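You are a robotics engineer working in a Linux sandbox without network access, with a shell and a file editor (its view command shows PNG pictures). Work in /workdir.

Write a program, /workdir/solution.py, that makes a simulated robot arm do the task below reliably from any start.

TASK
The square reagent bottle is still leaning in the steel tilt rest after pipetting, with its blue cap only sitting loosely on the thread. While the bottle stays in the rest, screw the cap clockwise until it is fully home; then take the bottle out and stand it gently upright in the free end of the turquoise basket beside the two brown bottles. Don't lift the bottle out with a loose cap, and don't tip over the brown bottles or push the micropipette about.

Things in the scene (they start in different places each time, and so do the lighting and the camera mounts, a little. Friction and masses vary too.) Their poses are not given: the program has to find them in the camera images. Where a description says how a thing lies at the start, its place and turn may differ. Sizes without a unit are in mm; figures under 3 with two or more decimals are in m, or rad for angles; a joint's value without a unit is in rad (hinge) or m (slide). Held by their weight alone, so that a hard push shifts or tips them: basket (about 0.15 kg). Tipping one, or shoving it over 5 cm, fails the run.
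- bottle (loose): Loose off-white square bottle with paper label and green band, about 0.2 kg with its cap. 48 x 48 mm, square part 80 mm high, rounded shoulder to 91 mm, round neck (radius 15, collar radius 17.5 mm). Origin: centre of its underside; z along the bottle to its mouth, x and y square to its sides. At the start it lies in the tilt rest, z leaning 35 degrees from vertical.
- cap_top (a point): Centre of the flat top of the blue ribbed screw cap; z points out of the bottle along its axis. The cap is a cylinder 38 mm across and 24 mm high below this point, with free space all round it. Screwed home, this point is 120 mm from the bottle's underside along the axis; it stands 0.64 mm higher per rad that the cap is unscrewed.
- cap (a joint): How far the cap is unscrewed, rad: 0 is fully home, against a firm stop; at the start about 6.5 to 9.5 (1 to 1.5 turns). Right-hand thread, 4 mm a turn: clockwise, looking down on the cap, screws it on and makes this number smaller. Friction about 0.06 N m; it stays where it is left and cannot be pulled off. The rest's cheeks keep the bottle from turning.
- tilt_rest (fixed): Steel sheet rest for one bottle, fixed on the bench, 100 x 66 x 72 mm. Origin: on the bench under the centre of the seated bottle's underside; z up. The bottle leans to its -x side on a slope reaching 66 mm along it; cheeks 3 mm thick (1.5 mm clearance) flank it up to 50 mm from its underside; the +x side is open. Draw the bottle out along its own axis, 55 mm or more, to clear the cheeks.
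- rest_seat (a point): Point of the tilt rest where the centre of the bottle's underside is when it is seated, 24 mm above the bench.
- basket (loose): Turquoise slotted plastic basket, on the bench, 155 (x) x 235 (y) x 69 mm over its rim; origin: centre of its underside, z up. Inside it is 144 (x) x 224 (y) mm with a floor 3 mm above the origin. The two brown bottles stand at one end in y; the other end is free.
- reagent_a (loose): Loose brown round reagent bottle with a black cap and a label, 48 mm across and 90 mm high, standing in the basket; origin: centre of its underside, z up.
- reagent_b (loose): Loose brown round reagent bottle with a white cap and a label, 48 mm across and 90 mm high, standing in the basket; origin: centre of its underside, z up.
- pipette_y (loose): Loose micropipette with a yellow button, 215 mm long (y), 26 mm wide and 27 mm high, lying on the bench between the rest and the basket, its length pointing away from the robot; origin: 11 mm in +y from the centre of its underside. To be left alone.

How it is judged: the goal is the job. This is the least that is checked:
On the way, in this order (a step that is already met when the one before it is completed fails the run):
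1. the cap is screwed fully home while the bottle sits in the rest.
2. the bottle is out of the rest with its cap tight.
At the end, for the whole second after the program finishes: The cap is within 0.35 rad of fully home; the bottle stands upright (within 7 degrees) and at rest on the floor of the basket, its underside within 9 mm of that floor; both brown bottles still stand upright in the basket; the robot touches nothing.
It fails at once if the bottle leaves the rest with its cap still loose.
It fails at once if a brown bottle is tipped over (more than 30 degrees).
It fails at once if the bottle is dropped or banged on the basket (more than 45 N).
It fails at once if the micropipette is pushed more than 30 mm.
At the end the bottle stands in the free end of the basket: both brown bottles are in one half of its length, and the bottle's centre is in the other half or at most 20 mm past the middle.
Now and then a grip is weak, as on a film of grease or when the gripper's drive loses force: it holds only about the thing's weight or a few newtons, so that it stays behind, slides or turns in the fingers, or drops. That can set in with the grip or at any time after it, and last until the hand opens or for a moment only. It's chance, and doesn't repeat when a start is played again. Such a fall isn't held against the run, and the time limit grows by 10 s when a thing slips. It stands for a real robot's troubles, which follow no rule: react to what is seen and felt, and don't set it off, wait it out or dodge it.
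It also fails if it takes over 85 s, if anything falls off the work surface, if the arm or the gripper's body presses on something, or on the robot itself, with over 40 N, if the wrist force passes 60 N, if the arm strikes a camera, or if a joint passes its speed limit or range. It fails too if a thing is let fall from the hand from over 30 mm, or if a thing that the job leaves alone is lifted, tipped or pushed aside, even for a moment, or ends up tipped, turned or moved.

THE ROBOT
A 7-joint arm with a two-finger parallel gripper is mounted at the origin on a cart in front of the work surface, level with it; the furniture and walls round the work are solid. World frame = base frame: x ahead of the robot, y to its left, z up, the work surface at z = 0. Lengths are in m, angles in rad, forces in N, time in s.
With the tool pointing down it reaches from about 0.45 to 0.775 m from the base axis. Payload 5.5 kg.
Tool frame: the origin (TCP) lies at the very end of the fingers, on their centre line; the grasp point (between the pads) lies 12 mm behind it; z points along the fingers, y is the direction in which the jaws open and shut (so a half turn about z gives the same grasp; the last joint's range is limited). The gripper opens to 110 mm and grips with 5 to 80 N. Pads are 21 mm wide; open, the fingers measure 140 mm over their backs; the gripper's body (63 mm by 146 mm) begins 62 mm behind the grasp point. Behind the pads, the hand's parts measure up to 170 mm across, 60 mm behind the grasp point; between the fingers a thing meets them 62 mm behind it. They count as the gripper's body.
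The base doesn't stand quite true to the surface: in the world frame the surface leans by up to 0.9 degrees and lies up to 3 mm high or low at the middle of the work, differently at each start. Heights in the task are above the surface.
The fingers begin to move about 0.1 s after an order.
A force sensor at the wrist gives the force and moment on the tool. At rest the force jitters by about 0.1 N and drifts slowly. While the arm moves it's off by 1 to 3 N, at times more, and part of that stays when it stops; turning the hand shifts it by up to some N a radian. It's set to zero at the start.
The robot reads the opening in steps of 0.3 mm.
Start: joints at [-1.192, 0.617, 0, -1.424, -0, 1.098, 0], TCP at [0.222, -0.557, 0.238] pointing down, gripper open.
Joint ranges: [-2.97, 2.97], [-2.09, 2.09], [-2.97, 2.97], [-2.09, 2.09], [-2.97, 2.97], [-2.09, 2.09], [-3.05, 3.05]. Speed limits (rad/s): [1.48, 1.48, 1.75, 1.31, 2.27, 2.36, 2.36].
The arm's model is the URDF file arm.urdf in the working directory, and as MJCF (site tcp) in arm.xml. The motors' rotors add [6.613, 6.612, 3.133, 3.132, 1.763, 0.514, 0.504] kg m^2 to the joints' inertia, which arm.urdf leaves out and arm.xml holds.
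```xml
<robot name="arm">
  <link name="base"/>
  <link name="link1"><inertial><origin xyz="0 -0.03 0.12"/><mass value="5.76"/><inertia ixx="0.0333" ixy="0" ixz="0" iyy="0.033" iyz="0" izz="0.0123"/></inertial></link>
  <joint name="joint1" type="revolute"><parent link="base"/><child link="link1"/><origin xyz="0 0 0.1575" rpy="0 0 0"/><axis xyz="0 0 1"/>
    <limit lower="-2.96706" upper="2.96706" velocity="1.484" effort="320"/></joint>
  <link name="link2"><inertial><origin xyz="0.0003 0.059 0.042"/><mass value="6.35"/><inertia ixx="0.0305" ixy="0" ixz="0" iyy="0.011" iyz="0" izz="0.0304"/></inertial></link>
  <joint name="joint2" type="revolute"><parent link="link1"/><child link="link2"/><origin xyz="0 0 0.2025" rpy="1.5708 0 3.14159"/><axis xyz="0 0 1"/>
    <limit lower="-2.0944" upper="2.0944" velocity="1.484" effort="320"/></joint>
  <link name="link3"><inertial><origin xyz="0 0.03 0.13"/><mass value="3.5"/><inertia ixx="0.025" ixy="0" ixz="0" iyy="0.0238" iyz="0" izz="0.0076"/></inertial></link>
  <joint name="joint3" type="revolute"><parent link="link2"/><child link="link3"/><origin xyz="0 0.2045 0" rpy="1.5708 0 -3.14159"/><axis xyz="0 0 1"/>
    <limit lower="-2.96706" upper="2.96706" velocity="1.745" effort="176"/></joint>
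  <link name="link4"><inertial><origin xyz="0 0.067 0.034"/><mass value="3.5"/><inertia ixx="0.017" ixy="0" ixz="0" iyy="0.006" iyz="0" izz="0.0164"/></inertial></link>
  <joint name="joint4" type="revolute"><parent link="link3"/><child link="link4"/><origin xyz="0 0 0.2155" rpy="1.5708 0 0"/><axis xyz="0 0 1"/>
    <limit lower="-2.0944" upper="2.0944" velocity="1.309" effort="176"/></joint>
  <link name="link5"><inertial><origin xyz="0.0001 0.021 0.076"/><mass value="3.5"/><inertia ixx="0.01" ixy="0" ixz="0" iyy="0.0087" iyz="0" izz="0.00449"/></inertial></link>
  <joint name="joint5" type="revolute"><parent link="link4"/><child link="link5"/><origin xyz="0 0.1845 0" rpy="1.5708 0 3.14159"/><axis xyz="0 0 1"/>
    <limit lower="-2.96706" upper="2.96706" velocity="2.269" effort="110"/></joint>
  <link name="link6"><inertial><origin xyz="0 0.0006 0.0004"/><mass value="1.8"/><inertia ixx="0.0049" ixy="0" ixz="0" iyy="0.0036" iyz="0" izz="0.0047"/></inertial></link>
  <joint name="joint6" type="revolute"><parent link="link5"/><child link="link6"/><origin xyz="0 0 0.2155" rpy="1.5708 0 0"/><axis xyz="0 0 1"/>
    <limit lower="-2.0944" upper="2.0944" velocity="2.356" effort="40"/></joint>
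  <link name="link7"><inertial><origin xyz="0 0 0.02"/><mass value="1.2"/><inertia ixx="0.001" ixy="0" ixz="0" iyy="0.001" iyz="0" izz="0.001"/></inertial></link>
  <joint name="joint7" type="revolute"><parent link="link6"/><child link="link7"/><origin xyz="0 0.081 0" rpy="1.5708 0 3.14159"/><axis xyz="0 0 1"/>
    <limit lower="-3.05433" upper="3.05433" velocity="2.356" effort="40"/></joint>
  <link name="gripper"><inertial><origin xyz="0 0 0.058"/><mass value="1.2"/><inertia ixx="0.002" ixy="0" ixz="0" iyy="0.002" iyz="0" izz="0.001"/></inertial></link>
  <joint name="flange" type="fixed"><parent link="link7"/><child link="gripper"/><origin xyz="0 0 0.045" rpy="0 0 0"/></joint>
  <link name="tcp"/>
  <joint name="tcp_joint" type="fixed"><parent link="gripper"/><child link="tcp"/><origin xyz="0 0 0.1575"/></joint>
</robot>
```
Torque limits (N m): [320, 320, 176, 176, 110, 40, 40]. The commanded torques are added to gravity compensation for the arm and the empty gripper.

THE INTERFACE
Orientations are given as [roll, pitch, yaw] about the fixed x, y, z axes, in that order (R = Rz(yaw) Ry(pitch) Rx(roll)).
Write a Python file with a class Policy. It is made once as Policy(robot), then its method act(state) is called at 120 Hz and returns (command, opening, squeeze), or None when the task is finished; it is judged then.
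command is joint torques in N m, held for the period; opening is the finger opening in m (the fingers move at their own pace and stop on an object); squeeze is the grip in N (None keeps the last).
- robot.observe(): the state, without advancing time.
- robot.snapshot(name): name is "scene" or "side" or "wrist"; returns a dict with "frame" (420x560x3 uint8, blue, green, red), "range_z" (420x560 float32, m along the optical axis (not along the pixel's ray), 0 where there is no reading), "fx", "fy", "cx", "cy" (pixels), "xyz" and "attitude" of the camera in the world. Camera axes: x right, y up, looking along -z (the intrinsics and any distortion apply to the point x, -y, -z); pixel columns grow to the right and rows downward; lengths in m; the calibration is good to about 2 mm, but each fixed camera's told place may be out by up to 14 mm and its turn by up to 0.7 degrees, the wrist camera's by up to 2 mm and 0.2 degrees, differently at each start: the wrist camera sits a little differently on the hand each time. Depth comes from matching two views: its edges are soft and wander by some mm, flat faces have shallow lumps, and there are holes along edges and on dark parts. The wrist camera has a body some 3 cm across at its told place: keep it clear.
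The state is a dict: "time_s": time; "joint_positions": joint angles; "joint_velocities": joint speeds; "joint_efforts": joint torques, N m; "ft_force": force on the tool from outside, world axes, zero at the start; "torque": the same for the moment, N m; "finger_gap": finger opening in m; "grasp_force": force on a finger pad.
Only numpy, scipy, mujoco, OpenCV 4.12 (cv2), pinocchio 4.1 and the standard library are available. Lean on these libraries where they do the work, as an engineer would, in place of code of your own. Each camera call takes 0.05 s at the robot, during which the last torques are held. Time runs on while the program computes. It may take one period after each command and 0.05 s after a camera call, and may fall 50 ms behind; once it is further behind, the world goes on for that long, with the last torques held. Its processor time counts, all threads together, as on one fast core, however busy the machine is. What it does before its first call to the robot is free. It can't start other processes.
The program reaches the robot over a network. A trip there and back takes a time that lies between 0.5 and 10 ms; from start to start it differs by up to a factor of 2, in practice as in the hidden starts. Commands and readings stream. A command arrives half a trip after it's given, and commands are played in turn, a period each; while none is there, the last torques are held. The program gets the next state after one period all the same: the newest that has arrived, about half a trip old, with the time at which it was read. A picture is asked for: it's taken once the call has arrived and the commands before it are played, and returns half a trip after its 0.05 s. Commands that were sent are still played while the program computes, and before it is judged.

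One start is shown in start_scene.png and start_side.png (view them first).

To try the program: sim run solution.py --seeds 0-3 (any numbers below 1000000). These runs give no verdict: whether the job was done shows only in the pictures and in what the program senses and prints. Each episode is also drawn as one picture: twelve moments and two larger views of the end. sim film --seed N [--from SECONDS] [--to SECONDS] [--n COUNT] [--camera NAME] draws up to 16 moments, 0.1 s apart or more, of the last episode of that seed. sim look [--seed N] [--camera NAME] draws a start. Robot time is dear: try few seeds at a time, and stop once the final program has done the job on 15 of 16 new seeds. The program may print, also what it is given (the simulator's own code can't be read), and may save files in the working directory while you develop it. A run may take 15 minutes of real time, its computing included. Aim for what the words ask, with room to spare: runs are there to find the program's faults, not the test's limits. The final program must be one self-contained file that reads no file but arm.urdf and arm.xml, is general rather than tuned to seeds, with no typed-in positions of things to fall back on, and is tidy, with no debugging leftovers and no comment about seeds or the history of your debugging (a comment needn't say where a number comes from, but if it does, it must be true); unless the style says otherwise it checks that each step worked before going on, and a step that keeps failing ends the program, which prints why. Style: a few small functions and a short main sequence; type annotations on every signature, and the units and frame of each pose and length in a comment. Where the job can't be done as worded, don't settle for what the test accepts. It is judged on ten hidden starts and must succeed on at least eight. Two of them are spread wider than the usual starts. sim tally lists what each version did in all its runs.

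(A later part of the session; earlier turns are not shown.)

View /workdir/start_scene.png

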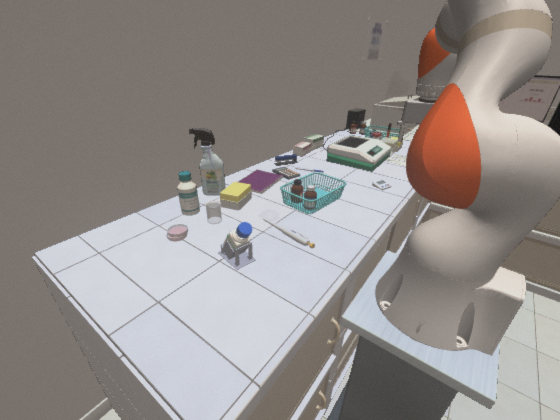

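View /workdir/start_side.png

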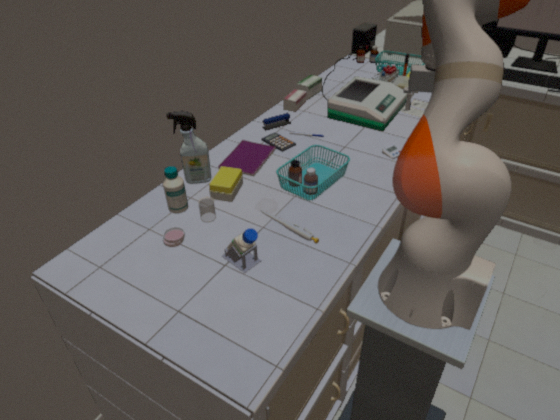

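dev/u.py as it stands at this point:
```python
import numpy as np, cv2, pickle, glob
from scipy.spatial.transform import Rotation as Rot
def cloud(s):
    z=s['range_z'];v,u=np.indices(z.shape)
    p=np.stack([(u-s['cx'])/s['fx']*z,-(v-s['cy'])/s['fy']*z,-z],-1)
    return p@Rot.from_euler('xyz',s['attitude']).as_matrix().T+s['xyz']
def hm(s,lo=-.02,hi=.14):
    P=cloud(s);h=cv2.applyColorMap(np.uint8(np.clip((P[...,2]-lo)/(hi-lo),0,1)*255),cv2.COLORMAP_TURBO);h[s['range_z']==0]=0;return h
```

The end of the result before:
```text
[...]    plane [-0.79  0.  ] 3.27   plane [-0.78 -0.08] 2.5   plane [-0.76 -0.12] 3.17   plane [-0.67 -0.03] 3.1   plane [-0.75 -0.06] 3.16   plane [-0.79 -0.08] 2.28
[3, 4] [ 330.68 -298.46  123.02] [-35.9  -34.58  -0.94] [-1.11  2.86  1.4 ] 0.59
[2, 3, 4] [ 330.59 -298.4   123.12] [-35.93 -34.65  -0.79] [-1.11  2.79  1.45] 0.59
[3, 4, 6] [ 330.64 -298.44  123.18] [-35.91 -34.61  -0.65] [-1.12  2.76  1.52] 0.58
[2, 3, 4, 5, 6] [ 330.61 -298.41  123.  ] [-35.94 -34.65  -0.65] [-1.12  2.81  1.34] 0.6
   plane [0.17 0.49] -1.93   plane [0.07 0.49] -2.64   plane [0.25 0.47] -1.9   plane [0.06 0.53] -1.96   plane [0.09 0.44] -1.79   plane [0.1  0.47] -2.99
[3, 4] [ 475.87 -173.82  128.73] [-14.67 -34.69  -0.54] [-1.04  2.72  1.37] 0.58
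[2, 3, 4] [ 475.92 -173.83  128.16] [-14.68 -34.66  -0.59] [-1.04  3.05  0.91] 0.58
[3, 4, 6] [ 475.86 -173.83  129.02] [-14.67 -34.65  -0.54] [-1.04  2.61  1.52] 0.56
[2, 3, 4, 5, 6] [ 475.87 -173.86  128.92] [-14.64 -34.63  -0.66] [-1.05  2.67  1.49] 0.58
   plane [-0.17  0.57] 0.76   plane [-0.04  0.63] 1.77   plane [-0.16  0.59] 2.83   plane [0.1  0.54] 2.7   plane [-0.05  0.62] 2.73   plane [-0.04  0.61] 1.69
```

```bash
cd /workdir; cat > solution.py <<'E'
"""Screw the leaning bottle's cap home, then stand the bottle in the free end of the basket.

The cap leans towards the robot, too close for a grip along its axis. The hand therefore holds it
at a slant and swings on a cone round that axis, stroke after stroke, until it feels the stop.

Units are m, rad, N and s. A pose is a 4x4 matrix in the world frame unless a comment says otherwise.
The bottle frame has its origin at the centre of the cap's top and z out of the bottle.
"""
from collections.abc import Callable, Generator, Sequence
from dataclasses import dataclass
from itertools import product
from typing import Any

import cv2
import numpy as np
import pinocchio as pin
from numpy import ndarray as Array
from scipy import ndimage
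from scipy.interpolate import CubicSpline
from scipy.optimize import least_squares
from scipy.spatial.transform import Rotation

type Command = tuple[Array, float, float]  # joint torques (N m), opening (m), squeeze (N)
type Steps[T] = Generator[Command, None, T]  # yields a command each period, then returns a T

# The arm.
PERIOD = 1 / 120  # s
ROTOR_INERTIA = np.array([6.613, 6.612, 3.133, 3.132, 1.763, 0.514, 0.504])  # kg m^2
JOINT_DAMPING = np.array([3.9, 3.5, 1.85, 1.85, 0.93, 0.44, 0.4])  # N m s/rad
STIFFNESS, DAMPING = 225.0, 26.0  # feedback per unit of inertia, 1/s^2 and 1/s
SPEED_SHARE = 0.75  # of the joints' speed limits
JOINT_LOW = np.array([-2.9, -2.0, -2.9, -2.04, -2.9, 0.3, -2.95])  # rad; joint 6 is never straight
JOINT_HIGH = np.array([2.9, 2.0, 2.9, -0.35, 2.9, 1.9, 2.95])  # rad
SHOULDER = np.array([0.0, 0.0, 0.36])  # m, world
UPPER_ARM, FOREARM, WRIST_TO_TCP = 0.42, 0.40, 0.2835  # m
REACH = 0.85  # m from the base axis; nothing further out is looked for
UP = np.array([0.0, 0.0, 1.0])

# The hand.
SENSOR_TO_TCP = 0.2025  # m along the tool's z
HAND_MOMENT = 1.47  # N m that the sensor reads when the empty hand is level
CAMERA_AT = np.array([-0.077, -0.024, -0.137])  # m, tool frame
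CAMERA_AXIS = np.array([0.306, 0.0, 0.952])  # line of sight, tool frame
GRASP_TO_TCP = 0.012  # m along the tool's z
OPEN, EMPTY = 0.058, 0.02  # m between the fingers: clear of the cap, and less than any grip
HAND_BOXES = np.array([  # centre and half sizes of the open hand's parts, m, tool frame
    [[0, 0.037, -0.037], [0.011, 0.008, 0.037]], [[0, -0.037, -0.037], [0.011, 0.008, 0.037]],
    [[0, 0, -0.115], [0.034, 0.087, 0.045]], [[0, 0, -0.26], [0.07, 0.07, 0.1]],
    [CAMERA_AT, [0.025, 0.03, 0.025]]])

# The things.
CAP_RADIUS, CAP_HEIGHT, BOTTLE_HALF_WIDTH, BOTTLE_HEIGHT = 0.019, 0.024, 0.024, 0.120  # m
THREAD_LEAD, MOST_UNSCREWED = 0.00064, 9.5  # m/rad, rad
BASKET_SIZE = np.array([0.155, 0.235])  # m over the rim
BLUE = (100, 120, 25), (128, 255, 255)  # OpenCV HSV ranges
TURQUOISE = (76, 60, 30), (98, 255, 255)
BROWN = (0, 130, 12), (22, 255, 170)

# The job.
GRIP_DEPTH = 0.011  # m from the cap's top down to the grasp point
STANDOFF = 0.05  # m back along the tool's z before a grip
DRAW = 0.075  # m along the bottle's axis to clear the rest
CARRY_HEIGHT = 0.24  # m, world z of the cap's top; the bottle then clears the brown ones
SPOT_FROM_MIDDLE = 0.045  # m along the basket, towards its free end
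TURN_SQUEEZE, CARRY_SQUEEZE = 35.0, 60.0  # N
STOP_MOMENT = 0.5  # N m about the cap's axis that only the thread's stop gives
BUMP_FORCE = 20.0  # N; any move stops at this
TRIES = 4


class StepFailed(Exception):
    """A step of the job cannot be done; the message says why."""


@dataclass
class View:
    points: Array  # (n, 3) m, world
    hsv: Array  # (n, 3)
    area: Array  # (n,) m^2 that each pixel covers
    smooth: Array  # (n,) whether the pixel is away from depth edges
    axes: Array  # (3, 3) the camera's axes in the world

    def coloured(self, colour: tuple[tuple[int, ...], ...]) -> Array:
        return cv2.inRange(self.hsv[None], *colour)[0] > 0


@dataclass
class Bottle:
    pose: Array  # bottle frame
    around: Array  # (n, 3) m, world: the surfaces seen round it


@dataclass
class Basket:
    pose: Array  # origin in the middle of its floor, x towards its free end, z up
    around: Array  # (n, 3) m, world: the surfaces seen in and round it


# ---------------------------------------------------------------- geometry

def pose_of(position: Any = (0, 0, 0), zyz: Any = (0, 0, 0)) -> Array:
    """Poses from positions (m) and ZYZ Euler angles (rad); either may be a stack."""
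    rotation = Rotation.from_euler("ZYZ", zyz).as_matrix()
    pose = np.tile(np.eye(4), np.broadcast_shapes(rotation.shape[:-2], np.shape(position)[:-1]) + (1, 1))
    pose[..., :3, :3], pose[..., :3, 3] = rotation, position
    return pose


def local(pose: Array, points: Array) -> Array:
    """World points (m) in the frame of a pose."""
    return (points - pose[:3, 3]) @ pose[:3, :3]


def box_distance(excess: Array, rounding: float = 0.0) -> Array:
    """Signed distance (m) to a rounded box, given |coordinates| - half sizes along the first axis."""
    excess = excess + rounding
    return np.sqrt((np.maximum(excess, 0) ** 2).sum(0)) + np.minimum(excess.max(0), 0) - rounding


def joints_for(poses: Array) -> Array:
    """Joint angles (n, 7) for tool poses (n, 4, 4), with the elbow up and joint 3 at zero."""
    x, y, z = (poses[:, :3, 3] - WRIST_TO_TCP * poses[:, :3, 2] - SHOULDER).T
    cosine = (x**2 + y**2 + z**2 - UPPER_ARM**2 - FOREARM**2) / (2 * UPPER_ARM * FOREARM)
    elbow, swing = np.arccos(np.clip(cosine, -1, 1)), np.arctan2(y, x)
    lean = np.arctan2(np.hypot(x, y), z) - np.arctan2(FOREARM * np.sin(elbow), UPPER_ARM + FOREARM * np.cos(elbow))
    forearm = Rotation.from_euler("ZY", np.c_[swing, lean + elbow])
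    wrist = (forearm.inv() * Rotation.from_matrix(poses[:, :3, :3])).as_euler("ZYZ")
    return np.c_[swing, lean, np.zeros(len(poses)), -elbow, wrist]


def reachable(poses: Array) -> bool:
    """Whether the tool can pass through these poses in turn."""
    joints = joints_for(poses)
    return bool(np.all((JOINT_LOW < joints) & (joints < JOINT_HIGH)) and np.all(abs(np.diff(joints, axis=0)) < 1.5))


def hand_is_clear(pose: Array, points: Array) -> bool:
    """Whether the open hand at a tool pose keeps 4 mm from the world points."""
    near = np.ascontiguousarray(local(pose, points).T)
    return not any((abs(near - centre[:, None]) < half[:, None] + 0.004).all(0).any() for centre, half in HAND_BOXES)


def cap_grip(slant: float, turn: float) -> Array:
    """Tool pose in the bottle frame: `slant` (rad) off the cap's axis and turned by `turn` (rad) about it."""
    return pose_of((0, 0, -GRIP_DEPTH), (turn, np.pi + slant, 0)) @ pose_of((0, 0, GRASP_TO_TCP))


def backed_off(pose: Array) -> Array:
    return pose @ pose_of((0, 0, -STANDOFF))


def at_height(pose: Array, height: float) -> Array:
    """The pose raised or lowered to a world z (m)."""
    return pose_of(UP * (height - pose[2, 3])) @ pose


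# ---------------------------------------------------------------- the robot

class Arm:
    """Computed-torque control along joint paths, the gripper, and the senses."""

    def __init__(self, robot: Any) -> None:
        self.model = pin.buildModelFromUrdf("arm.urdf")
        self.model.armature[:] = ROTOR_INERTIA
        self.model.gravity.linear[:] = 0  # the robot compensates gravity itself
        self.data, self.tcp = self.model.createData(), self.model.getFrameId("tcp")
        self.robot, self.state = robot, robot.observe()
        self.joints, self.speeds = np.array(self.state["joint_positions"]), np.zeros(7)  # commanded
        self.opening, self.squeeze = OPEN, TURN_SQUEEZE
        self.force, self.moment = np.zeros(3), np.zeros(3)  # smoothed; N and N m about the TCP, world axes
        self.camera_error = np.zeros(3)  # m, wrist camera's axes: its true place minus its told place

    def pose(self, joints: Array | None = None) -> Array:
        """Tool pose at the given joint angles, or else the commanded one."""
        pin.framesForwardKinematics(self.model, self.data, self.joints if joints is None else joints)
        return self.data.oMf[self.tcp].homogeneous

    def sense(self, state: dict[str, Any]) -> None:
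        self.state = state
        force, along = state["ft_force"], self.pose()[:3, 2]
        moment = state["torque"] + np.cross(along, HAND_MOMENT * UP - SENSOR_TO_TCP * force)
        self.force = self.force + 0.2 * (force - self.force)
        self.moment = self.moment + 0.2 * (moment - self.moment)

    def moment_about(self, pose: Array) -> float:
        """Moment on the hand (N m) about the z axis of a pose."""
        return float(pose[:3, 2] @ (self.moment + np.cross(self.pose()[:3, 3] - pose[:3, 3], self.force)))

    def is_empty(self) -> bool:
        return self.state["finger_gap"] < EMPTY

    def look(self, camera: str = "wrist") -> View:
        """What a camera sees on the bench within reach, without the hand's own fingers."""
        shot = self.robot.snapshot(camera)
        depth, axes = shot["range_z"], Rotation.from_euler("xyz", shot["attitude"]).as_matrix()
        smooth = cv2.morphologyEx(depth, cv2.MORPH_GRADIENT, np.ones((3, 3))) < 0.025 * depth + 0.002
        row, column = np.nonzero(depth)
        rays = np.c_[(column - shot["cx"]) / shot["fx"], (shot["cy"] - row) / shot["fy"], -np.ones(len(row))]
        error = self.camera_error if camera == "wrist" else 0
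        points = (rays * depth[row, column, None] + error) @ axes.T + shot["xyz"]
        x, y, z = local(self.pose(), points).T  # m, tool frame
        hand = (z < 0.004) & ((z < -0.05) | ((abs(x) < 0.016) & (abs(y) > self.state["finger_gap"] / 2 - 0.003)))
        keep = (points[:, 2] > -0.04) & (points[:, 2] < 0.33) & ~(hand & (camera == "wrist"))
        row, column = row[keep], column[keep]
        hsv = cv2.cvtColor(shot["frame"], cv2.COLOR_BGR2HSV)[row, column]
        return View(points[keep], hsv, (depth[row, column] / shot["fx"]) ** 2, smooth[row, column], axes)

    def track(self, joints: Array) -> Command:
        """The command that brings the arm to `joints` in this period."""
        speeds = (joints - self.joints) / PERIOD
        angles, rates = self.state["joint_positions"], self.state["joint_velocities"]
        wanted = (speeds - self.speeds) / PERIOD + STIFFNESS * (joints - angles) + DAMPING * (speeds - rates)
        self.joints, self.speeds = joints, speeds
        torques = pin.rnea(self.model, self.data, angles, speeds, wanted) + JOINT_DAMPING * speeds
        return torques, self.opening, self.squeeze

    def wait(self, seconds: float) -> Steps[None]:
        for _ in range(round(seconds / PERIOD)):
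            yield self.track(self.joints)

    def follow(self, path: Array, seconds: float, until: Callable[[], bool] = bool) -> Steps[float]:
        """Run along evenly spaced joint angles in `seconds` or more; returns the share of the path done.

        Brakes early once `until` holds or the hand bumps into something.
        """
        spline = CubicSpline(np.linspace(0, 1, len(path)), path)
        times = np.linspace(0, 1, 50)
        peak = abs(spline(times**2 * (3 - 2 * times), 1)) * (6 * times * (1 - times))[:, None]
        seconds = max(seconds, (peak / self.model.velocityLimit).max() / SPEED_SHARE)
        time, pace, share, limit = 0.0, 1.0, 0.0, BUMP_FORCE + np.linalg.norm(self.force)
        while time < 1 and pace > 0:
            if pace < 1 or until() or np.linalg.norm(self.force) > limit:
                pace -= PERIOD / 0.15
            time = min(1.0, time + max(pace, 0) * PERIOD / seconds)
            share = time**2 * (3 - 2 * time)
            yield self.track(spline(share))
        yield from self.wait(0.08)
        return share

    def slide(self, pose: Array, seconds: float, until: Callable[[], bool] = bool) -> Steps[bool]:
        """Move the tool straight to a pose; returns whether it got there."""
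        start, shares = pin.SE3(self.pose()), np.linspace(0, 1, 12)
        poses = np.array([pin.SE3.Interpolate(start, pin.SE3(pose), share).homogeneous for share in shares])
        return (yield from self.follow(joints_for(poses), seconds, until)) == 1

    def travel(self, pose: Array, seconds: float = 0.7, until: Callable[[], bool] = bool) -> Steps[bool]:
        """Swing the tool to a pose, arching the shoulder so that it does not dip; returns whether it got there."""
        shares = np.linspace(0, 1, 15)
        path = np.linspace(self.joints, joints_for(pose[None])[0], len(shares))
        x, y, z = np.array([self.pose(joints)[:3, 3] for joints in path]).T
        dip, arch = (np.linspace(z[0], z[-1], len(z)) - z) / np.hypot(x, y), shares * (1 - shares)
        path[:, 1] -= arch * max(0, (dip[1:-1] / arch[1:-1]).max())
        return (yield from self.follow(path, seconds, until)) == 1

    def close(self, squeeze: float) -> Steps[bool]:
        """Shut the fingers; returns whether they hold something as wide as the cap."""
        self.opening, self.squeeze = 0.0, squeeze
        for _ in range(round(1.0 / PERIOD)):
            if self.state["grasp_force"] < 0.7 * squeeze:
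                yield self.track(self.joints)
        yield from self.wait(0.05)
        return abs(self.state["finger_gap"] - 2 * CAP_RADIUS) < 0.005

    def release(self) -> Steps[None]:
        self.opening = OPEN
        for _ in range(round(2.0 / PERIOD)):
            if self.state["finger_gap"] < OPEN - 0.004:
                yield self.track(self.joints)
        if self.state["finger_gap"] < OPEN - 0.008:
            raise StepFailed("the fingers do not open")


# ---------------------------------------------------------------- seeing

def largest_patch(view: View, chosen: Array) -> Array:
    """Indices of the largest group of chosen points within reach that touch each other, seen from above."""
    index = np.flatnonzero(chosen & (np.hypot(*view.points[:, :2].T) < REACH))
    cells = tuple(((view.points[index, :2] + REACH) / 0.008).astype(int).T)
    grid = np.zeros((round(2 * REACH / 0.008) + 1,) * 2, bool)
    grid[cells] = True
    labels = ndimage.label(grid, np.ones((3, 3)))[0][cells]
    return index[labels == np.bincount(labels, view.area[index], 1).argmax()]


def surfaces(views: Sequence[View]) -> Array:
    """One world point (m) for each 5 mm cell that the views show to be filled."""
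    points = np.vstack([view.points[view.smooth | view.coloured(TURQUOISE)][::2] for view in views])
    return points[np.unique(np.floor(points / 0.005) @ [1, 1e3, 1e6], return_index=True)[1]]


def cap_distance(points: Array) -> Array:
    """Signed distance (m) from points in the bottle frame to the cap."""
    x, y, z = points.T
    return box_distance(np.array([np.hypot(x, y) - CAP_RADIUS, abs(z + CAP_HEIGHT / 2) - CAP_HEIGHT / 2]), 0.002)


def side_distance(points: Array) -> Array:
    """Signed distance (m) from points in the bottle frame to the bottle's flat sides, extended along z."""
    return box_distance(abs(points.T[:2]) - BOTTLE_HALF_WIDTH, 0.006)


def on_sides(points: Array, tolerance: float) -> Array:
    """Which points in the bottle frame lie within `tolerance` (m) of the bottle's flat sides."""
    return (abs(points[:, 2] + 0.081) < 0.031) & (abs(side_distance(points)) < tolerance)


def bottle_points(view: View) -> tuple[Array, Array] | None:
    """World points (m) on the cap, and the pale ones near it that may be on the bottle."""
    patch = largest_patch(view, view.coloured(BLUE) & view.smooth)
    if view.area[patch].sum() < 2e-4:
        return None
    cap, heights = view.points[patch], view.points[:, 2]
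    offsets = view.points - cap.mean(0)
    low = heights[(abs(heights) < 0.015) & (np.hypot(*offsets[:, :2].T) < 0.15)]
    pale = view.smooth & (view.hsv[:, 1] < 90) & (heights > 0.008 + (np.median(low) if len(low) else 0))
    body = view.points[pale & (np.linalg.norm(offsets, axis=1) < BOTTLE_HEIGHT + 0.005)]
    return cap[::1 + len(cap) // 500], body[::1 + len(body) // 2500]


def guess_bottle(cap: Array, body: Array) -> Array:
    """The rough bottle pose about the cap's middle (world, m) whose sides pass through most body points."""
    tilts = np.arange(0.05, 1.9, 0.15)
    angles = [(yaw, tilt, roll) for tilt in tilts for roll in (0, np.pi / 4)
              for yaw in np.linspace(0, 2 * np.pi, round(42 * np.sin(tilt)) + 1, endpoint=False)]
    poses, body = pose_of(cap, angles) @ pose_of(UP * CAP_HEIGHT / 2), body[::1 + len(body) // 400]
    return max(poses, key=lambda pose: on_sides(local(pose, body), 0.005).sum())


def fit_bottle(views: Sequence[View]) -> tuple[Array, Array] | None:
    """The bottle's pose and, where the views' directions reveal it, the camera's error (m, its own axes)."""
    seen = [(*points, view.axes) for view in views if (points := bottle_points(view))]
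    if not seen:
        return None
    middle = np.mean([cap.mean(0) - 0.012 * axes[:, 2] for cap, _, axes in seen], axis=0)
    guess = guess_bottle(middle, np.vstack([body for _, body, _ in seen]))

    def pose(x: Array) -> Array:
        return guess @ pin.exp6(x[:6]).homogeneous

    def placed(x: Array, points: Array, axes: Array) -> Array:
        return local(pose(x), points + axes @ x[6:])

    def misfit(x: Array, parts: list[tuple[Array, Array, Array]]) -> Array:
        return np.concatenate([cap_distance(placed(x, cap, axes)) for cap, _, axes in parts]
                              + [side_distance(placed(x, body, axes)) for _, body, axes in parts] + [x[6:]])

    x = np.zeros(9)
    for tolerance in (0.010, 0.005, 0.003, 0.002):
        parts = [(cap, body[on_sides(placed(x, body, axes), tolerance)], axes) for cap, body, axes in seen]
        fit = least_squares(misfit, x, args=(parts,), loss="soft_l1", f_scale=0.001, ftol=1e-3, max_nfev=12,
                            x_scale=np.repeat([0.01, 0.2, 0.01], 3))
        x = fit.x
    if sum(len(body) for _, body, _ in parts) < 80 or np.median(abs(fit.fun)) > 0.001:
        return None
    axis = pose(x)[:3, 2]
    uphill = (np.arctan2(-axis[1], -axis[0]), -np.arccos(axis[2]), 0)  # x on the bottle's upper side
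    return pose_of(pose(x)[:3, 3], uphill), x[6:]


def fit_basket(view: View) -> Array | None:
    """The basket's pose, from its rim, its floor and the end that the brown bottles are in."""
    plastic = view.points[largest_patch(view, view.coloured(TURQUOISE) & (view.points[:, 2] < 0.09))]
    rim = plastic[plastic[:, 2] > 0.045]
    if len(rim) < 200:
        return None
    centre, size, degrees = cv2.minAreaRect(rim[:, :2].astype(np.float32))
    pose = pose_of((*centre, 0), (np.radians(degrees + 90 * (size[1] > size[0])), 0, 0))
    floor = plastic[(abs(local(pose, plastic)) < (0.08, 0.045, 0.02)).all(1)]
    brown = local(pose, view.points[view.coloured(BROWN)])
    brown = brown[(abs(brown - 0.05 * UP) < (0.11, 0.07, 0.035)).all(1)]
    if abs(np.sort(size) - BASKET_SIZE).max() > 0.02 or min(len(floor), len(brown)) < 50:
        return None
    return pose @ pose_of(UP * np.median(floor[:, 2]), (np.pi * (np.median(brown[:, 0]) > 0), 0, 0))


def look_at(arm: Arm, target: Array, distance: float, turn: float = 0.0) -> Steps[View]:
    """View a world point (m) from `distance` (m) or more, the hand turned by about `turn` (rad) from radial."""
    for share, further, tilt in product((1, 0.7, 0.4), (0, 0.04, 0.08), (0.15, 0.3, 0, 0.45, -0.15, -0.3, -0.45)):
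        yaw = np.arctan2(target[1], target[0]) + share * turn
        pose = pose_of(target, (yaw, np.pi + tilt, 0)) @ pose_of(-CAMERA_AT - (distance + further) * CAMERA_AXIS)
        if pose[2, 3] > 0.18 and reachable(pose[None]):
            if not (yield from arm.travel(pose)):
                raise StepFailed("the hand bumped into something on its way to a view")
            yield from arm.wait(0.1)
            return arm.look()
    raise StepFailed(f"the wrist camera cannot be aimed at {target.round(2)}")


def search(arm: Arm, colour: tuple[tuple[int, ...], ...], least_area: float, name: str) -> Steps[Array]:
    """Rough world position (m) of a coloured patch of `least_area` (m^2): fixed cameras first, then a sweep."""
    for source in ("side", "scene", 0.0, 0.6, -0.6):
        if isinstance(source, str):
            view = arm.look(source)
        else:
            view = yield from look_at(arm, 0.55 * np.array([np.cos(source), np.sin(source), 0]), 0.5)
        patch = largest_patch(view, view.coloured(colour))
        yield from arm.wait(0.05)
        if view.area[patch].sum() > least_area:
            return np.median(view.points[patch], axis=0)
    raise StepFailed(f"no camera shows the {name}")


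def survey_basket(arm: Arm) -> Steps[Basket]:
    target = yield from search(arm, TURQUOISE, 50e-4, "basket")
    for turn in (0.0, 0.7, -0.7):
        view = yield from look_at(arm, target, 0.44, turn)
        if (pose := fit_basket(view)) is not None:
            return Basket(pose, surfaces([view]))
    raise StepFailed("the basket and its brown bottles cannot be made out")


def survey_bottle(arm: Arm, turns: Sequence[float], near: Array | None = None) -> Steps[Bottle]:
    """Measure the bottle from these hand turns (rad), looking first at `near` (world, m) if it is given."""
    for attempt in range(TRIES):
        if near is None or attempt:
            near = yield from search(arm, BLUE, 4e-4, "blue cap")
        views = []
        for turn in turns:
            views.append((yield from look_at(arm, near - 0.02 * UP, 0.27, turn + 0.7 * (attempt // 2) * (-1) ** attempt)))
        if fit := fit_bottle(views):
            arm.camera_error = arm.camera_error + fit[1]
            return Bottle(fit[0], surfaces(views))
    raise StepFailed("the bottle's pose cannot be made out")


# ---------------------------------------------------------------- planning

def obstacles(bottle: Bottle, basket: Basket, centre: Array) -> Array:
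    """World points (m) that the hand could meet while working at `centre`, other than the bottle's own."""
    points = np.vstack([bottle.around, basket.around])
    own = (abs(local(bottle.pose, points) + UP * BOTTLE_HEIGHT / 2) < (0.036, 0.036, 0.072)).all(1)
    return points[~own & (np.linalg.norm(points - centre, axis=1) < 0.2 + points[:, 2])]


def plan_stroke(bottle: Bottle, basket: Basket) -> tuple[float, Array]:
    """The grip's slant (rad) and the longest clockwise run of turns (rad) that the hand can swing through."""
    points, best = obstacles(bottle, basket, bottle.pose[:3, 3]), (0.0, np.zeros(0))
    turns = np.radians(np.arange(80, -81, -5))
    for slant in np.radians([40, 50, 60]):
        poses = [bottle.pose @ cap_grip(slant, turn) for turn in turns]
        runs = ndimage.label([reachable(np.array([backed_off(pose), pose])) and hand_is_clear(pose, points)
                              for pose in poses])[0]
        for run in range(1, runs.max() + 1):
            best = max(best, (slant, turns[runs == run]), key=lambda stroke: len(stroke[1]))
    if len(best[1]) < 8:
        raise StepFailed("the arm has no room to turn the cap")
    return best


def plan_place(grip: Array, basket: Basket, points: Array, joints: Array) -> tuple[Array, Array] | None:
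    """Tool poses above and on the spot that stand the bottle upright, given the tool's pose in the bottle frame."""
    tops = basket.pose @ pose_of((SPOT_FROM_MIDDLE, 0, BOTTLE_HEIGHT), np.outer(np.arange(36), (np.pi / 18, 0, 0)))
    for top in tops[np.argsort(np.linalg.norm(joints_for(tops @ grip) - joints, axis=1))]:
        above, down = at_height(top, CARRY_HEIGHT) @ grip, top @ grip
        if reachable(np.array([above, down])) and hand_is_clear(down, points):
            return above, down
    return None


def plan_pick(bottle: Bottle, basket: Basket, points: Array, joints: Array) -> tuple[Array, Array]:
    """A grip (tool in the bottle frame) that also allows placing, and its tool poses: ready, on, drawn, lifted."""
    near, axis = obstacles(bottle, basket, bottle.pose[:3, 3]), bottle.pose[:3, 2]
    drawn = pose_of(DRAW * (axis if axis[2] > 0.7 else UP)) @ bottle.pose
    choices = np.radians(list(product((30, 45, 60, 75, 90, -30, -45, -60, -75, -90), range(0, 360, 15))))
    grips = np.array([cap_grip(slant, turn) for slant, turn in choices])
    effort = abs(choices[:, 0]) + 0.15 * np.linalg.norm(joints_for(bottle.pose @ grips) - joints, axis=1)
    for grip in grips[np.argsort(effort)]:
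        on = bottle.pose @ grip
        poses = np.array([backed_off(on), on, drawn @ grip, at_height(drawn, CARRY_HEIGHT) @ grip])
        if (on[2, 2] < -0.6 and reachable(poses) and all(hand_is_clear(pose, near) for pose in poses[:3])
                and plan_place(grip, basket, points, joints)):
            return grip, poses
    raise StepFailed("no clear grip on the cap lets the bottle be stood in the basket")


# ---------------------------------------------------------------- the job

def reach_in(arm: Arm, pose: Array) -> Steps[bool]:
    """Bring the open hand from above to a tool pose round the cap; returns whether it got there unhindered."""
    ready = backed_off(pose)
    above = at_height(ready, max(ready[2, 3], 0.17))
    if not (yield from arm.travel(above if reachable(above[None]) else ready)):
        return False
    if arm.pose()[2, 3] > ready[2, 3] + 0.001 and not (yield from arm.slide(ready, 0.4 + 4 * (0.17 - ready[2, 3]))):
        return False
    return (yield from arm.slide(pose, 0.7))


def back_out(arm: Arm) -> Steps[None]:
    """Open the hand and take it back and up, clear of everything on the bench."""
    yield from arm.release()
    ready = backed_off(arm.pose())
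    for pose in (ready, at_height(ready, max(ready[2, 3], 0.17))):
        if reachable(pose[None]) and not np.allclose(pose, arm.pose(), atol=0.002):
            yield from arm.slide(pose, 0.6)


def screw_home(arm: Arm, bottle: Bottle, basket: Basket) -> Steps[Bottle]:
    """Turn the cap until it stops, and again with a fresh grip until it stops at once."""
    slant, turns = plan_stroke(bottle, basket)
    if not (yield from reach_in(arm, bottle.pose @ cap_grip(slant, turns[0]))):
        raise StepFailed("the hand bumped into something on its way to the cap")
    top, turned, stopped = bottle.pose, 0.0, False
    while turned < 2 * MOST_UNSCREWED:
        zero = arm.moment_about(top)
        if not (yield from arm.close(TURN_SQUEEZE)):
            raise StepFailed("the fingers did not find the cap")
        helix = np.array([top @ pose_of(UP * THREAD_LEAD * (turn - turns[0])) @ cap_grip(slant, turn) for turn in turns])
        path, arc = joints_for(helix), turns[0] - turns[-1]
        path += np.linspace(1, 0, len(path))[:, None] * (arm.joints - path[0])
        share = yield from arm.follow(path, arc * (2.0 if stopped else 0.9),
                                      lambda: arm.moment_about(top) - zero > STOP_MOMENT)
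        resisted = share < 1 and arm.moment_about(top) - zero > STOP_MOMENT / 2
        if stopped and resisted and share * arc < 0.4:
            yield from back_out(arm)
            return Bottle(top, bottle.around)
        yield from arm.release()
        stopped, turned = resisted, turned + max(share * arc, 0.4)
        top = bottle.pose @ pose_of(-UP * THREAD_LEAD * min(turned, MOST_UNSCREWED))
        back = np.linspace(turns[0] - share * arc, turns[0], 15)
        path = joints_for(np.array([top @ cap_grip(slant, turn) for turn in back]))
        path += np.linspace(1, 0, len(path))[:, None] * (arm.joints - path[0])
        if (yield from arm.follow(path, 0.4 + 0.35 * share * arc)) < 1:
            raise StepFailed("the open hand bumped into something between strokes")
    raise StepFailed("the cap keeps turning without coming to its stop")


def lift(arm: Arm, poses: Array) -> Steps[bool]:
    """Grip the cap and take the bottle up through the poses of plan_pick; returns whether it came along."""
    _, on, drawn, lifted = poses
    if not ((yield from reach_in(arm, on)) and (yield from arm.close(CARRY_SQUEEZE))):
        return False
    for pose, seconds in ((drawn, 1.1), (lifted, 0.4 + 4 * (lifted - drawn)[2, 3])):
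        if not (yield from arm.slide(pose, seconds, arm.is_empty)) and not arm.is_empty():
            yield from arm.slide(on, 2.0)
            return False
    return not arm.is_empty()


def hold_over_spot(arm: Arm, grip: Array, basket: Basket, points: Array) -> Steps[Array | None]:
    """Carry the bottle until it is seen upright above the spot; returns the tool pose that sets it down."""
    for _ in range(TRIES):
        if not (plan := plan_place(grip, basket, points, arm.joints)):
            raise StepFailed("the bottle sits in the fingers so that it cannot be stood in the basket")
        yield from arm.travel(plan[0], 1.2, arm.is_empty)
        yield from arm.wait(0.15)
        if arm.is_empty():
            return None
        if fit := fit_bottle([arm.look()]):
            grip = np.linalg.inv(fit[0]) @ arm.pose()
            x, y, _ = local(basket.pose, fit[0][:3, 3])
            if fit[0][2, 2] > np.cos(0.05) and np.hypot(x - SPOT_FROM_MIDDLE, y) < 0.008:
                return at_height(fit[0], basket.pose[2, 3] + BOTTLE_HEIGHT) @ grip
    raise StepFailed("the bottle is not seen to hang upright over the basket")


def set_down(arm: Arm, down: Array) -> Steps[None]:
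    """Lower the bottle towards the tool pose `down` until the floor carries it, or it is no longer held."""
    zero = arm.force[2]
    yield from arm.slide(pose_of(0.025 * UP) @ down, 0.9, lambda: arm.is_empty() or arm.force[2] - zero > 10)
    for depth in (0.002, 0.004, 0.007, 0.010):  # m below `down`
        if arm.is_empty():
            return
        goal = pose_of(-depth * UP) @ down
        yield from arm.slide(goal, 0.3 + 40 * (arm.pose() - goal)[2, 3], lambda: arm.force[2] - zero > 6)
        if arm.force[2] - zero > 3:
            return
    if (arm.pose() - down)[2, 3] > 0:
        raise StepFailed("the bottle cannot be lowered to the basket's floor")


def transfer(arm: Arm, bottle: Bottle, basket: Basket) -> Steps[Array]:
    """One try at moving the bottle to the spot; returns where its cap was last held (world, m)."""
    points = obstacles(bottle, basket, (basket.pose @ (SPOT_FROM_MIDDLE, 0, BOTTLE_HEIGHT, 1))[:3])
    grip, poses = plan_pick(bottle, basket, points, arm.joints)
    if (yield from lift(arm, poses)):
        if (down := (yield from hold_over_spot(arm, grip, basket, points))) is not None:
            yield from set_down(arm, down)
    x, y, z = arm.pose()[:3, 3]
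    yield from back_out(arm)
    return np.array([x, y, min(z, 0.1)])


def stands_in_free_end(bottle: Bottle, basket: Basket) -> bool:
    x, y, z = local(basket.pose, bottle.pose[:3, 3])  # m, the cap's top in the basket's frame
    return bottle.pose[2, 2] > np.cos(0.08) and 0 < x < 0.1 and abs(y) < 0.06 and abs(z - BOTTLE_HEIGHT) < 0.006


def job(arm: Arm) -> Steps[None]:
    basket = yield from survey_basket(arm)
    bottle = yield from survey_bottle(arm, (-0.9, 0.9))
    bottle = yield from screw_home(arm, bottle, basket)
    for _ in range(TRIES):
        last_held = yield from transfer(arm, bottle, basket)
        bottle = yield from survey_bottle(arm, (0.0,), last_held)
        if stands_in_free_end(bottle, basket):
            return
        print("The bottle is not standing in the basket; fetching it again.")
        basket = yield from survey_basket(arm)
    raise StepFailed("the bottle keeps getting away")


class Policy:
    def __init__(self, robot: Any) -> None:
        self.arm = Arm(robot)
        self.steps = job(self.arm)

    def act(self, state: dict[str, Any]) -> Command | None:
        self.arm.sense(state)
        try:
            return next(self.steps, None)
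        except StepFailed as reason:
            print(f"Giving up: {reason}.")
            return None
E
cat > dev/off.py <<'E'
import sys,time;sys.path[:0]=['dev','.']
from u import *
import solution as S
np.set_printoptions(precision=3,suppress=True,linewidth=170)
class R:
    def observe(s): return dict(joint_positions=np.zeros(7),finger_gap=.11)
    def snapshot(s,n): return s.s
r=R();a=S.Arm(r)
def V(s,n='wrist'):
    r.s=s;a.joints=s.get('q',np.zeros(7));return a.look(n)
def tm(f,*x):
    t=time.process_time();o=f(*x);print('  [%s %.2f]'%(f.__name__,time.process_time()-t),end='');return o
if __name__=='__main__':
  for f in sorted(glob.glob('dev/p1_*')):
    o,l=pickle.load(open(f,'rb'));v=tm(V,o[0],'side')
    for c in(S.BLUE,S.TURQUOISE):p=S.largest_patch(v,v.coloured(c));print(v.area[p].sum()*1e4,np.median(v.points[p],0))
    vs=[V(s) for s in o[1:]];b=tm(S.fit_basket,vs[0]);print(b[:3,3],b[:3,0]);bas=S.Basket(b,tm(S.surfaces,vs[:1]))
    for i in([1],[4],[5],[2],[2,3]):
        p,e=tm(S.fit_bottle,[vs[k] for k in i]);print(i,p[:3,3]*1e3,np.degrees(Rot.from_matrix(p[:3,:3]).as_euler('ZYX')),e*1e3)
    bo=S.Bottle(p,S.surfaces(vs[2:4]));s,t=tm(S.plan_stroke,bo,bas);print(np.degrees([s,t[0],t[-1]]))
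    pts=S.obstacles(bo,bas,b[:3,3]+[0,0,.12]);g,ps=tm(S.plan_pick,bo,bas,pts,S.joints_for((p@S.cap_grip(s,t[0]))[None])[0]);print(len(pts),g[:3,2],S.joints_for(ps))
E
OMP_NUM_THREADS=1 python dev/off.py
```

```text
  [V 0.08]10.600197 [0.348 0.296 0.118]
129.77252 [ 0.516 -0.092  0.006]
  [fit_basket 0.01]
Traceback (most recent call last):
  File "/workdir/dev/off.py", line 17, in <module>
    vs=[V(s) for s in o[1:]];b=tm(S.fit_basket,vs[0]);print(b[:3,3],b[:3,0]);bas=S.Basket(b,tm(S.surfaces,vs[:1]))
                                                            ~^^^^^^
TypeError: 'NoneType' object is not subscriptable
```

```bash
cd /workdir; cat > dev/d.py <<'E'
from off import *
rows=[]
for f in sorted(glob.glob('dev/p1_*')):
    o,l=pickle.load(open(f,'rb'));v=V(o[1])
    pl=v.points[S.largest_patch(v,v.coloured(S.TURQUOISE)&(v.points[:,2]<.09))];rim=pl[pl[:,2]>.045];print(len(pl),len(rim),cv2.minAreaRect(rim[:,:2].astype('f4')),np.percentile(rim[:,2],[10,50,90]),v.coloured(S.BROWN).sum())
    al=v.points[v.coloured(S.TURQUOISE)];im=np.zeros((500,500,3),np.uint8);c=pl.mean(0)
    for P,col in((al,(90,90,90)),(pl,(255,0,0)),(rim,(255,255,255)),(v.points[v.coloured(S.BROWN)],(0,0,255))):
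        u=np.clip(((P-c)[:,:2]*1500+250).astype(int),0,499);im[u[:,0],u[:,1]]=col
    rows.append(im)
cv2.imwrite('pics/m.png',np.hstack(rows))
E
python dev/d.py
```

View /workdir/pics/m.png

```text
20442 3470 ((0.5203283429145813, -0.08057491481304169), (0.2647356688976288, 0.18284377455711365), 87.9696044921875) [0.053 0.065 0.068] 1893
18900 3345 ((0.5310370922088623, 0.21121972799301147), (0.26446619629859924, 0.18356972932815552), 80.08497619628906) [0.053 0.068 0.071] 1806
22157 4112 ((0.42340439558029175, 0.2988211214542389), (0.18366263806819916, 0.26981326937675476), 5.157864570617676) [0.054 0.071 0.074] 2072
```

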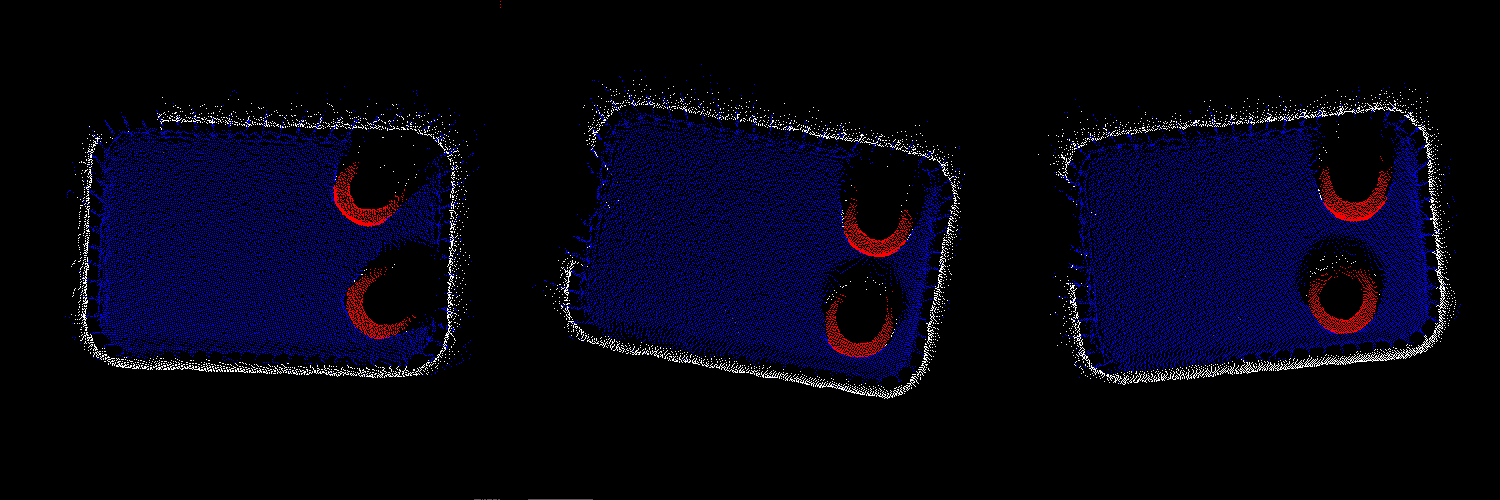

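```bash
cd /workdir; python - <<'E'
s=open('solution.py').read()
a=s.index("    centre, size, degrees = cv2.minAreaRect");b=s.index("    floor = plastic[")
s=s[:a]+'''    centre, size, degrees = cv2.minAreaRect(rim[:, :2].astype(np.float32))

    def misfit(x: Array) -> Array:
        return box_distance(abs(local(pose_of((*x[:2], 0), (x[2], 0, 0)), rim).T[:2]) - RIM_HALF_SIZE[:, None], 0.02)

    fit = least_squares(misfit, (*centre, np.radians(degrees + 90 * (size[1] > size[0]))), loss="cauchy", f_scale=0.002)
    pose = pose_of((*fit.x[:2], 0), (fit.x[2], 0, 0))
'''+s[b:]
s=s.replace("if abs(np.sort(size) - BASKET_SIZE).max() > 0.02 or min","if np.median(abs(fit.fun)) > 0.004 or min")
s=s.replace("BASKET_SIZE = np.array([0.155, 0.235])  # m over the rim","RIM_HALF_SIZE = np.array([[0.116], [0.076]])  # m, along and across the basket").replace("RIM_HALF_SIZE[:, None]","RIM_HALF_SIZE")
s=s.replace("CAMERA_AXIS = np.array([0.306, 0.0, 0.952])  # line of sight, tool frame","SIGHT_LINE = np.array([0.16, 0.0, 0.987])  # tool frame; in the picture, clear of the fingers").replace("CAMERA_AXIS","SIGHT_LINE")
s=s.replace("(0.15, 0.3, 0, 0.45, -0.15, -0.3, -0.45)","(0.3, 0.15, 0.45, 0, -0.15, -0.3, -0.45)")
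open('solution.py','w').write(s)
E
OMP_NUM_THREADS=1 python dev/off.py
```

```text
  [V 0.05]10.600197 [0.348 0.296 0.118]
129.77252 [ 0.516 -0.092  0.006]
  [fit_basket 0.04]
Traceback (most recent call last):
  File "/workdir/dev/off.py", line 17, in <module>
    vs=[V(s) for s in o[1:]];b=tm(S.fit_basket,vs[0]);print(b[:3,3],b[:3,0]);bas=S.Basket(b,tm(S.surfaces,vs[:1]))
                                                            ~^^^^^^
TypeError: 'NoneType' object is not subscriptable
```

```bash
cd /workdir; cat > dev/d.py <<'E'
from off import *
from scipy.optimize import least_squares
for f in sorted(glob.glob('dev/p1_*')):
    o,l=pickle.load(open(f,'rb'));v=V(o[1])
    pl=v.points[S.largest_patch(v,v.coloured(S.TURQUOISE)&(v.points[:,2]<.09))];rim=pl[pl[:,2]>.045]
    c,size,deg=cv2.minAreaRect(rim[:,:2].astype('f4'))
    for free in(0,1):
      def mis(x): return S.box_distance(abs(S.local(S.pose_of((*x[:2],0),(x[2],0,0)),rim).T[:2])-S.RIM_HALF_SIZE-free*x[3:,None],.02)
      r=least_squares(mis,(*c,np.radians(deg+90*(size[1]>size[0])),0,0),loss='cauchy',f_scale=.002);print(r.x,np.median(abs(r.fun)),r.nfev)
E
python dev/d.py
```

```text
[ 0.532 -0.078  1.545  0.     0.   ] 0.004054480753812675 35
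[ 0.527 -0.082  1.535  0.005  0.006] 0.0014916049088364858 13
[0.535 0.219 1.385 0.    0.   ] 0.006458290921301749 24
[0.538 0.213 1.39  0.005 0.006] 0.0015765767901952318 15
[0.424 0.308 1.661 0.    0.   ] 0.006929470032668332 23
[0.429 0.303 1.662 0.006 0.006] 0.0016693820874652838 12
```

```bash
cd /workdir; python - <<'E'
s=open('solution.py').read()
a=s.index("    def misfit(x: Array) -> Array:\n        return box_distance(abs(local(pose_of((*x");b=s.index("    pose = pose_of((*fit.x")
s=s[:a]+'''    def misfit(x: Array) -> Array:  # x: world centre (m), yaw (rad), growth of the outline by soft edges (m)
        flat = local(pose_of((*x[:2], 0), (x[2], 0, 0)), rim).T[:2]
        return box_distance(abs(flat) - RIM_HALF_SIZE, 0.015) - x[3]

    yaw = np.radians(degrees + 90 * (size[1] > size[0]))
    fit = least_squares(misfit, (*centre, yaw, 0.004), loss="cauchy", f_scale=0.002)
'''+s[b:]
s=s.replace("[[0.116], [0.076]]","[[0.1175], [0.0775]]").replace("> 0.004 or min","> 0.004 or abs(fit.x[3]) > 0.01 or min")
open('solution.py','w').write(s)
E
OMP_NUM_THREADS=1 python dev/off.py
```

```text
  [V 0.07]10.600197 [0.348 0.296 0.118]
129.77252 [ 0.516 -0.092  0.006]
  [fit_basket 0.05][ 0.527 -0.082  0.002] [-0.035 -0.999  0.   ]
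  [surfaces 0.02]  [fit_bottle 0.12][1] [344.37  291.682 129.11 ] [ 34.338 -34.102  -0.   ] [-0. -0.  0.]
  [fit_bottle 0.11][4] [344.869 291.627 129.57 ] [ 35.461 -34.14    0.   ] [-0. -0.  0.]
  [fit_bottle 0.11][5] [344.313 291.746 128.746] [ 32.729 -34.287  -0.   ] [-0.  0.  0.]
  [fit_bottle 0.12][2] [346.502 289.933 129.653] [ 35.026 -34.275   0.   ] [ 0. -0. -0.]
  [fit_bottle 0.17][2, 3] [346.99  292.514 128.967] [ 34.835 -34.224   0.   ] [0.784 2.36  0.843]
Traceback (most recent call last):
  File "/workdir/dev/off.py", line 20, in <module>
    bo=S.Bottle(p,S.surfaces(vs[2:4]));s,t=tm(S.plan_stroke,bo,bas);print(np.degrees([s,t[0],t[-1]]))
                                           ~~^^^^^^^^^^^^^^^^^^^^^^
  File "/workdir/dev/off.py", line 12, in tm
    t=time.process_time();o=f(*x);print('  [%s %.2f]'%(f.__name__,time.process_time()-t),end='');return o
                            ~^^^^
  File "/workdir/solution.py", line 453, in plan_stroke
    raise StepFailed("the arm has no room to turn the cap")
solution.StepFailed: the arm has no room to turn the cap
```

```bash
cd /workdir; wc -l solution.py; cat > dev/d.py <<'E'
from off import *
for f in sorted(glob.glob('dev/p1_*')):
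    o,l=pickle.load(open(f,'rb'))
    for s in o[1:5]:
        v=V(s);P=S.surfaces([v]);p=S.local(a.pose(),P);m=np.linalg.norm(p,axis=1)<.12;m&=P[:,2]>.145;print(m.sum(),p[m][:6].ravel())
E
python dev/d.py
```

```text
621 solution.py
0 []
0 []
3 [ 0.048 -0.04  -0.001  0.038 -0.057 -0.012  0.005 -0.05  -0.048]
0 []
5 [ 0.028 -0.061  0.02   0.023 -0.059  0.01   0.021 -0.058  0.009  0.011 -0.058  0.009  0.017 -0.057  0.003]
0 []
0 []
0 []
0 []
0 []
0 []
0 []
```

```bash
cd /workdir; python - <<'E'
s=open('solution.py').read()
a=s.index("        row, column = np.nonzero(depth)");b=s.index("    def track(")
s=s[:a]+'''        row, column = np.indices(depth.shape)
        rays = np.dstack([(column - shot["cx"]) / shot["fx"], (shot["cy"] - row) / shot["fy"], -np.ones(depth.shape)])
        points = (rays * depth[..., None] + self.camera_error * (camera == "wrist")) @ axes.T + shot["xyz"]
        x, y, z = np.moveaxis(local(self.pose(), points), -1, 0)  # m, tool frame
        hand = (z < -0.05) | ((z < 0.004) & (abs(x) < 0.016) & (abs(y) > self.state["finger_gap"] / 2 + 0.002))
        hand = cv2.dilate(np.uint8(hand & (depth > 0) & (depth < 0.2)), np.ones((11, 11)))
        keep = (depth > 0) & (hand == 0) & (points[..., 2] > -0.04) & (points[..., 2] < 0.33)
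        hsv = cv2.cvtColor(shot["frame"], cv2.COLOR_BGR2HSV)
        return View(points[keep], hsv[keep], (depth[keep] / shot["fx"]) ** 2, smooth[keep], axes)

'''+s[b:]
open('solution.py','w').write(s)
E
cat > dev/d.py <<'E'
from off import *
for f in sorted(glob.glob('dev/p1_*')):
    o,l=pickle.load(open(f,'rb'));vs=[V(s) for s in o[3:5]];p,e=S.fit_bottle(vs);bo=S.Bottle(p,S.surfaces(vs));pts=S.obstacles(bo,bo,p[:3,3])
    for t in range(80,-81,-20):
        T=p@S.cap_grip(.87,np.radians(t));n=S.local(T,pts);h=[(abs(n-c)<hh+.004).all(1) for c,hh in S.HAND_BOXES]
        print(t,S.reachable(T[None]),S.reachable(S.backed_off(T)[None]),S.joints_for(T[None])[0],[x.sum() for x in h],S.local(p,pts[np.any(h,0)])[:2].ravel())
E
python dev/d.py
```

```text
80 True True [ 1.172  0.802  0.    -1.931 -1.078  1.067  0.316] [np.int64(0), np.int64(0), np.int64(40), np.int64(0), np.int64(0)] [-0.002  0.049  0.069 -0.003  0.05   0.066]
60 True True [ 1.07   0.76   0.    -1.834 -0.792  1.039  0.232] [np.int64(0), np.int64(0), np.int64(66), np.int64(0), np.int64(0)] [-0.002  0.049  0.069 -0.003  0.05   0.066]
40 True True [ 0.951  0.73   0.    -1.764 -0.516  1.025  0.166] [np.int64(0), np.int64(0), np.int64(54), np.int64(0), np.int64(0)] [ 0.079 -0.     0.013  0.08   0.003  0.012]
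20 True True [ 0.821  0.709  0.    -1.727 -0.246  1.011  0.114] [np.int64(0), np.int64(0), np.int64(76), np.int64(0), np.int64(18)] [ 0.079 -0.     0.013  0.08   0.003  0.012]
0 True True [ 0.687  0.696  0.    -1.726  0.025  0.991  0.062] [np.int64(0), np.int64(0), np.int64(84), np.int64(0), np.int64(0)] [ 0.042 -0.052  0.038  0.079 -0.     0.013]
-20 True True [ 0.552  0.692  0.    -1.763  0.306  0.966 -0.003] [np.int64(0), np.int64(0), np.int64(84), np.int64(0), np.int64(0)] [ 0.042 -0.052  0.038  0.079 -0.     0.013]
-40 True True [ 0.424  0.698  0.    -1.832  0.605  0.944 -0.095] [np.int64(0), np.int64(0), np.int64(84), np.int64(0), np.int64(0)] [ 0.042 -0.052  0.038  0.079 -0.     0.013]
-60 True True [ 0.308  0.721  0.    -1.929  0.925  0.942 -0.219] [np.int64(0), np.int64(0), np.int64(54), np.int64(0), np.int64(0)] [ 0.042 -0.052  0.038  0.042 -0.049  0.042]
-80 False False [ 0.213  0.765  0.    -2.043  1.262  0.981 -0.368] [np.int64(0), np.int64(0), np.int64(34), np.int64(0), np.int64(0)] [ 0.042 -0.052  0.038  0.042 -0.049  0.042]
80 False False [-0.235  0.773  0.    -2.073 -1.297  0.969  0.418] [np.int64(0), np.int64(0), np.int64(96), np.int64(0), np.int64(0)] [0.008 0.105 0.051 0.008 0.106 0.05 ]
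60 True True [-0.332  0.722  0.    -1.962 -0.956  0.917  0.258] [np.int64(0), np.int64(0), np.int64(102), np.int64(0), np.int64(0)] [0.008 0.105 0.051 0.008 0.106 0.05 ]
40 True True [-0.45   0.695  0.    -1.868 -0.627  0.911  0.118] [np.int64(0), np.int64(0), np.int64(98), np.int64(0), np.int64(26)] [0.008 0.105 0.051 0.008 0.106 0.05 ]
20 True True [-0.581  0.686  0.    -1.798 -0.319  0.929  0.008] [np.int64(0), np.int64(0), np.int64(44), np.int64(0), np.int64(22)] [ 0.039 -0.002  0.037  0.038  0.     0.038]
0 True True [-0.718  0.691  0.    -1.759 -0.03   0.957 -0.073] [np.int64(0), np.int64(0), np.int64(34), np.int64(0), np.int64(0)] [ 0.039 -0.002  0.037  0.038  0.     0.038]
-20 True True [-0.855  0.707  0.    -1.756  0.246  0.983 -0.137] [np.int64(0), np.int64(0), np.int64(54), np.int64(0), np.int64(0)] [ 0.039 -0.002  0.037  0.038  0.     0.038]
-40 True True [-0.987  0.731  0.    -1.787  0.518  1.005 -0.198] [np.int64(0), np.int64(0), np.int64(22), np.int64(0), np.int64(0)] [ 0.039 -0.002  0.037  0.043 -0.005  0.039]
-60 True True [-1.108  0.766  0.    -1.851  0.792  1.029 -0.267] [np.int64(0), np.int64(0), np.int64(8), np.int64(0), np.int64(0)] [ 0.044 -0.006  0.041  0.046 -0.006  0.044]
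-80 True True [-1.213  0.814  0.    -1.942  1.073  1.065 -0.35 ] [np.int64(0), np.int64(0), np.int64(0), np.int64(0), np.int64(0)] []
80 True True [ 0.086  0.812  0.    -1.909 -1.258  0.99   0.271] [np.int64(0), np.int64(0), np.int64(68), np.int64(0), np.int64(0)] [-0.006  0.077  0.047 -0.004  0.081  0.045]
60 True True [ 0.004  0.783  0.    -1.783 -0.909  0.975  0.132] [np.int64(0), np.int64(0), np.int64(70), np.int64(0), np.int64(0)] [-0.006  0.077  0.047 -0.004  0.081  0.045]
40 True True [-0.099  0.772  0.    -1.676 -0.589  0.999  0.029] [np.int64(0), np.int64(0), np.int64(76), np.int64(0), np.int64(0)] [-0.006  0.077  0.047 -0.004  0.081  0.045]
20 True True [-0.216  0.772  0.    -1.597 -0.297  1.037 -0.034] [np.int64(0), np.int64(0), np.int64(64), np.int64(0), np.int64(0)] [-0.004  0.081  0.045 -0.002  0.085  0.042]
0 True True [-0.338  0.78   0.    -1.557 -0.024  1.07  -0.066] [np.int64(0), np.int64(2), np.int64(6), np.int64(0), np.int64(0)] [ 0.034 -0.029  0.037  0.031 -0.024  0.038]
-20 True True [-0.461  0.792  0.    -1.558  0.24   1.087 -0.085] [np.int64(0), np.int64(0), np.int64(18), np.int64(0), np.int64(0)] [ 0.03  -0.025  0.036  0.027 -0.02   0.037]
-40 True True [-0.579  0.806  0.    -1.601  0.507  1.088 -0.11 ] [np.int64(0), np.int64(0), np.int64(10), np.int64(0), np.int64(0)] [ 0.03  -0.025  0.036  0.027 -0.02   0.037]
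-60 True True [-0.686  0.826  0.    -1.682  0.784  1.084 -0.154] [np.int64(0), np.int64(0), np.int64(8), np.int64(0), np.int64(0)] [ 0.03  -0.025  0.036  0.034 -0.029  0.037]
-80 True True [-0.776  0.855  0.    -1.791  1.078  1.09  -0.225] [np.int64(2), np.int64(0), np.int64(2), np.int64(0), np.int64(0)] [ 0.034 -0.029  0.037  0.034 -0.029  0.037]
```

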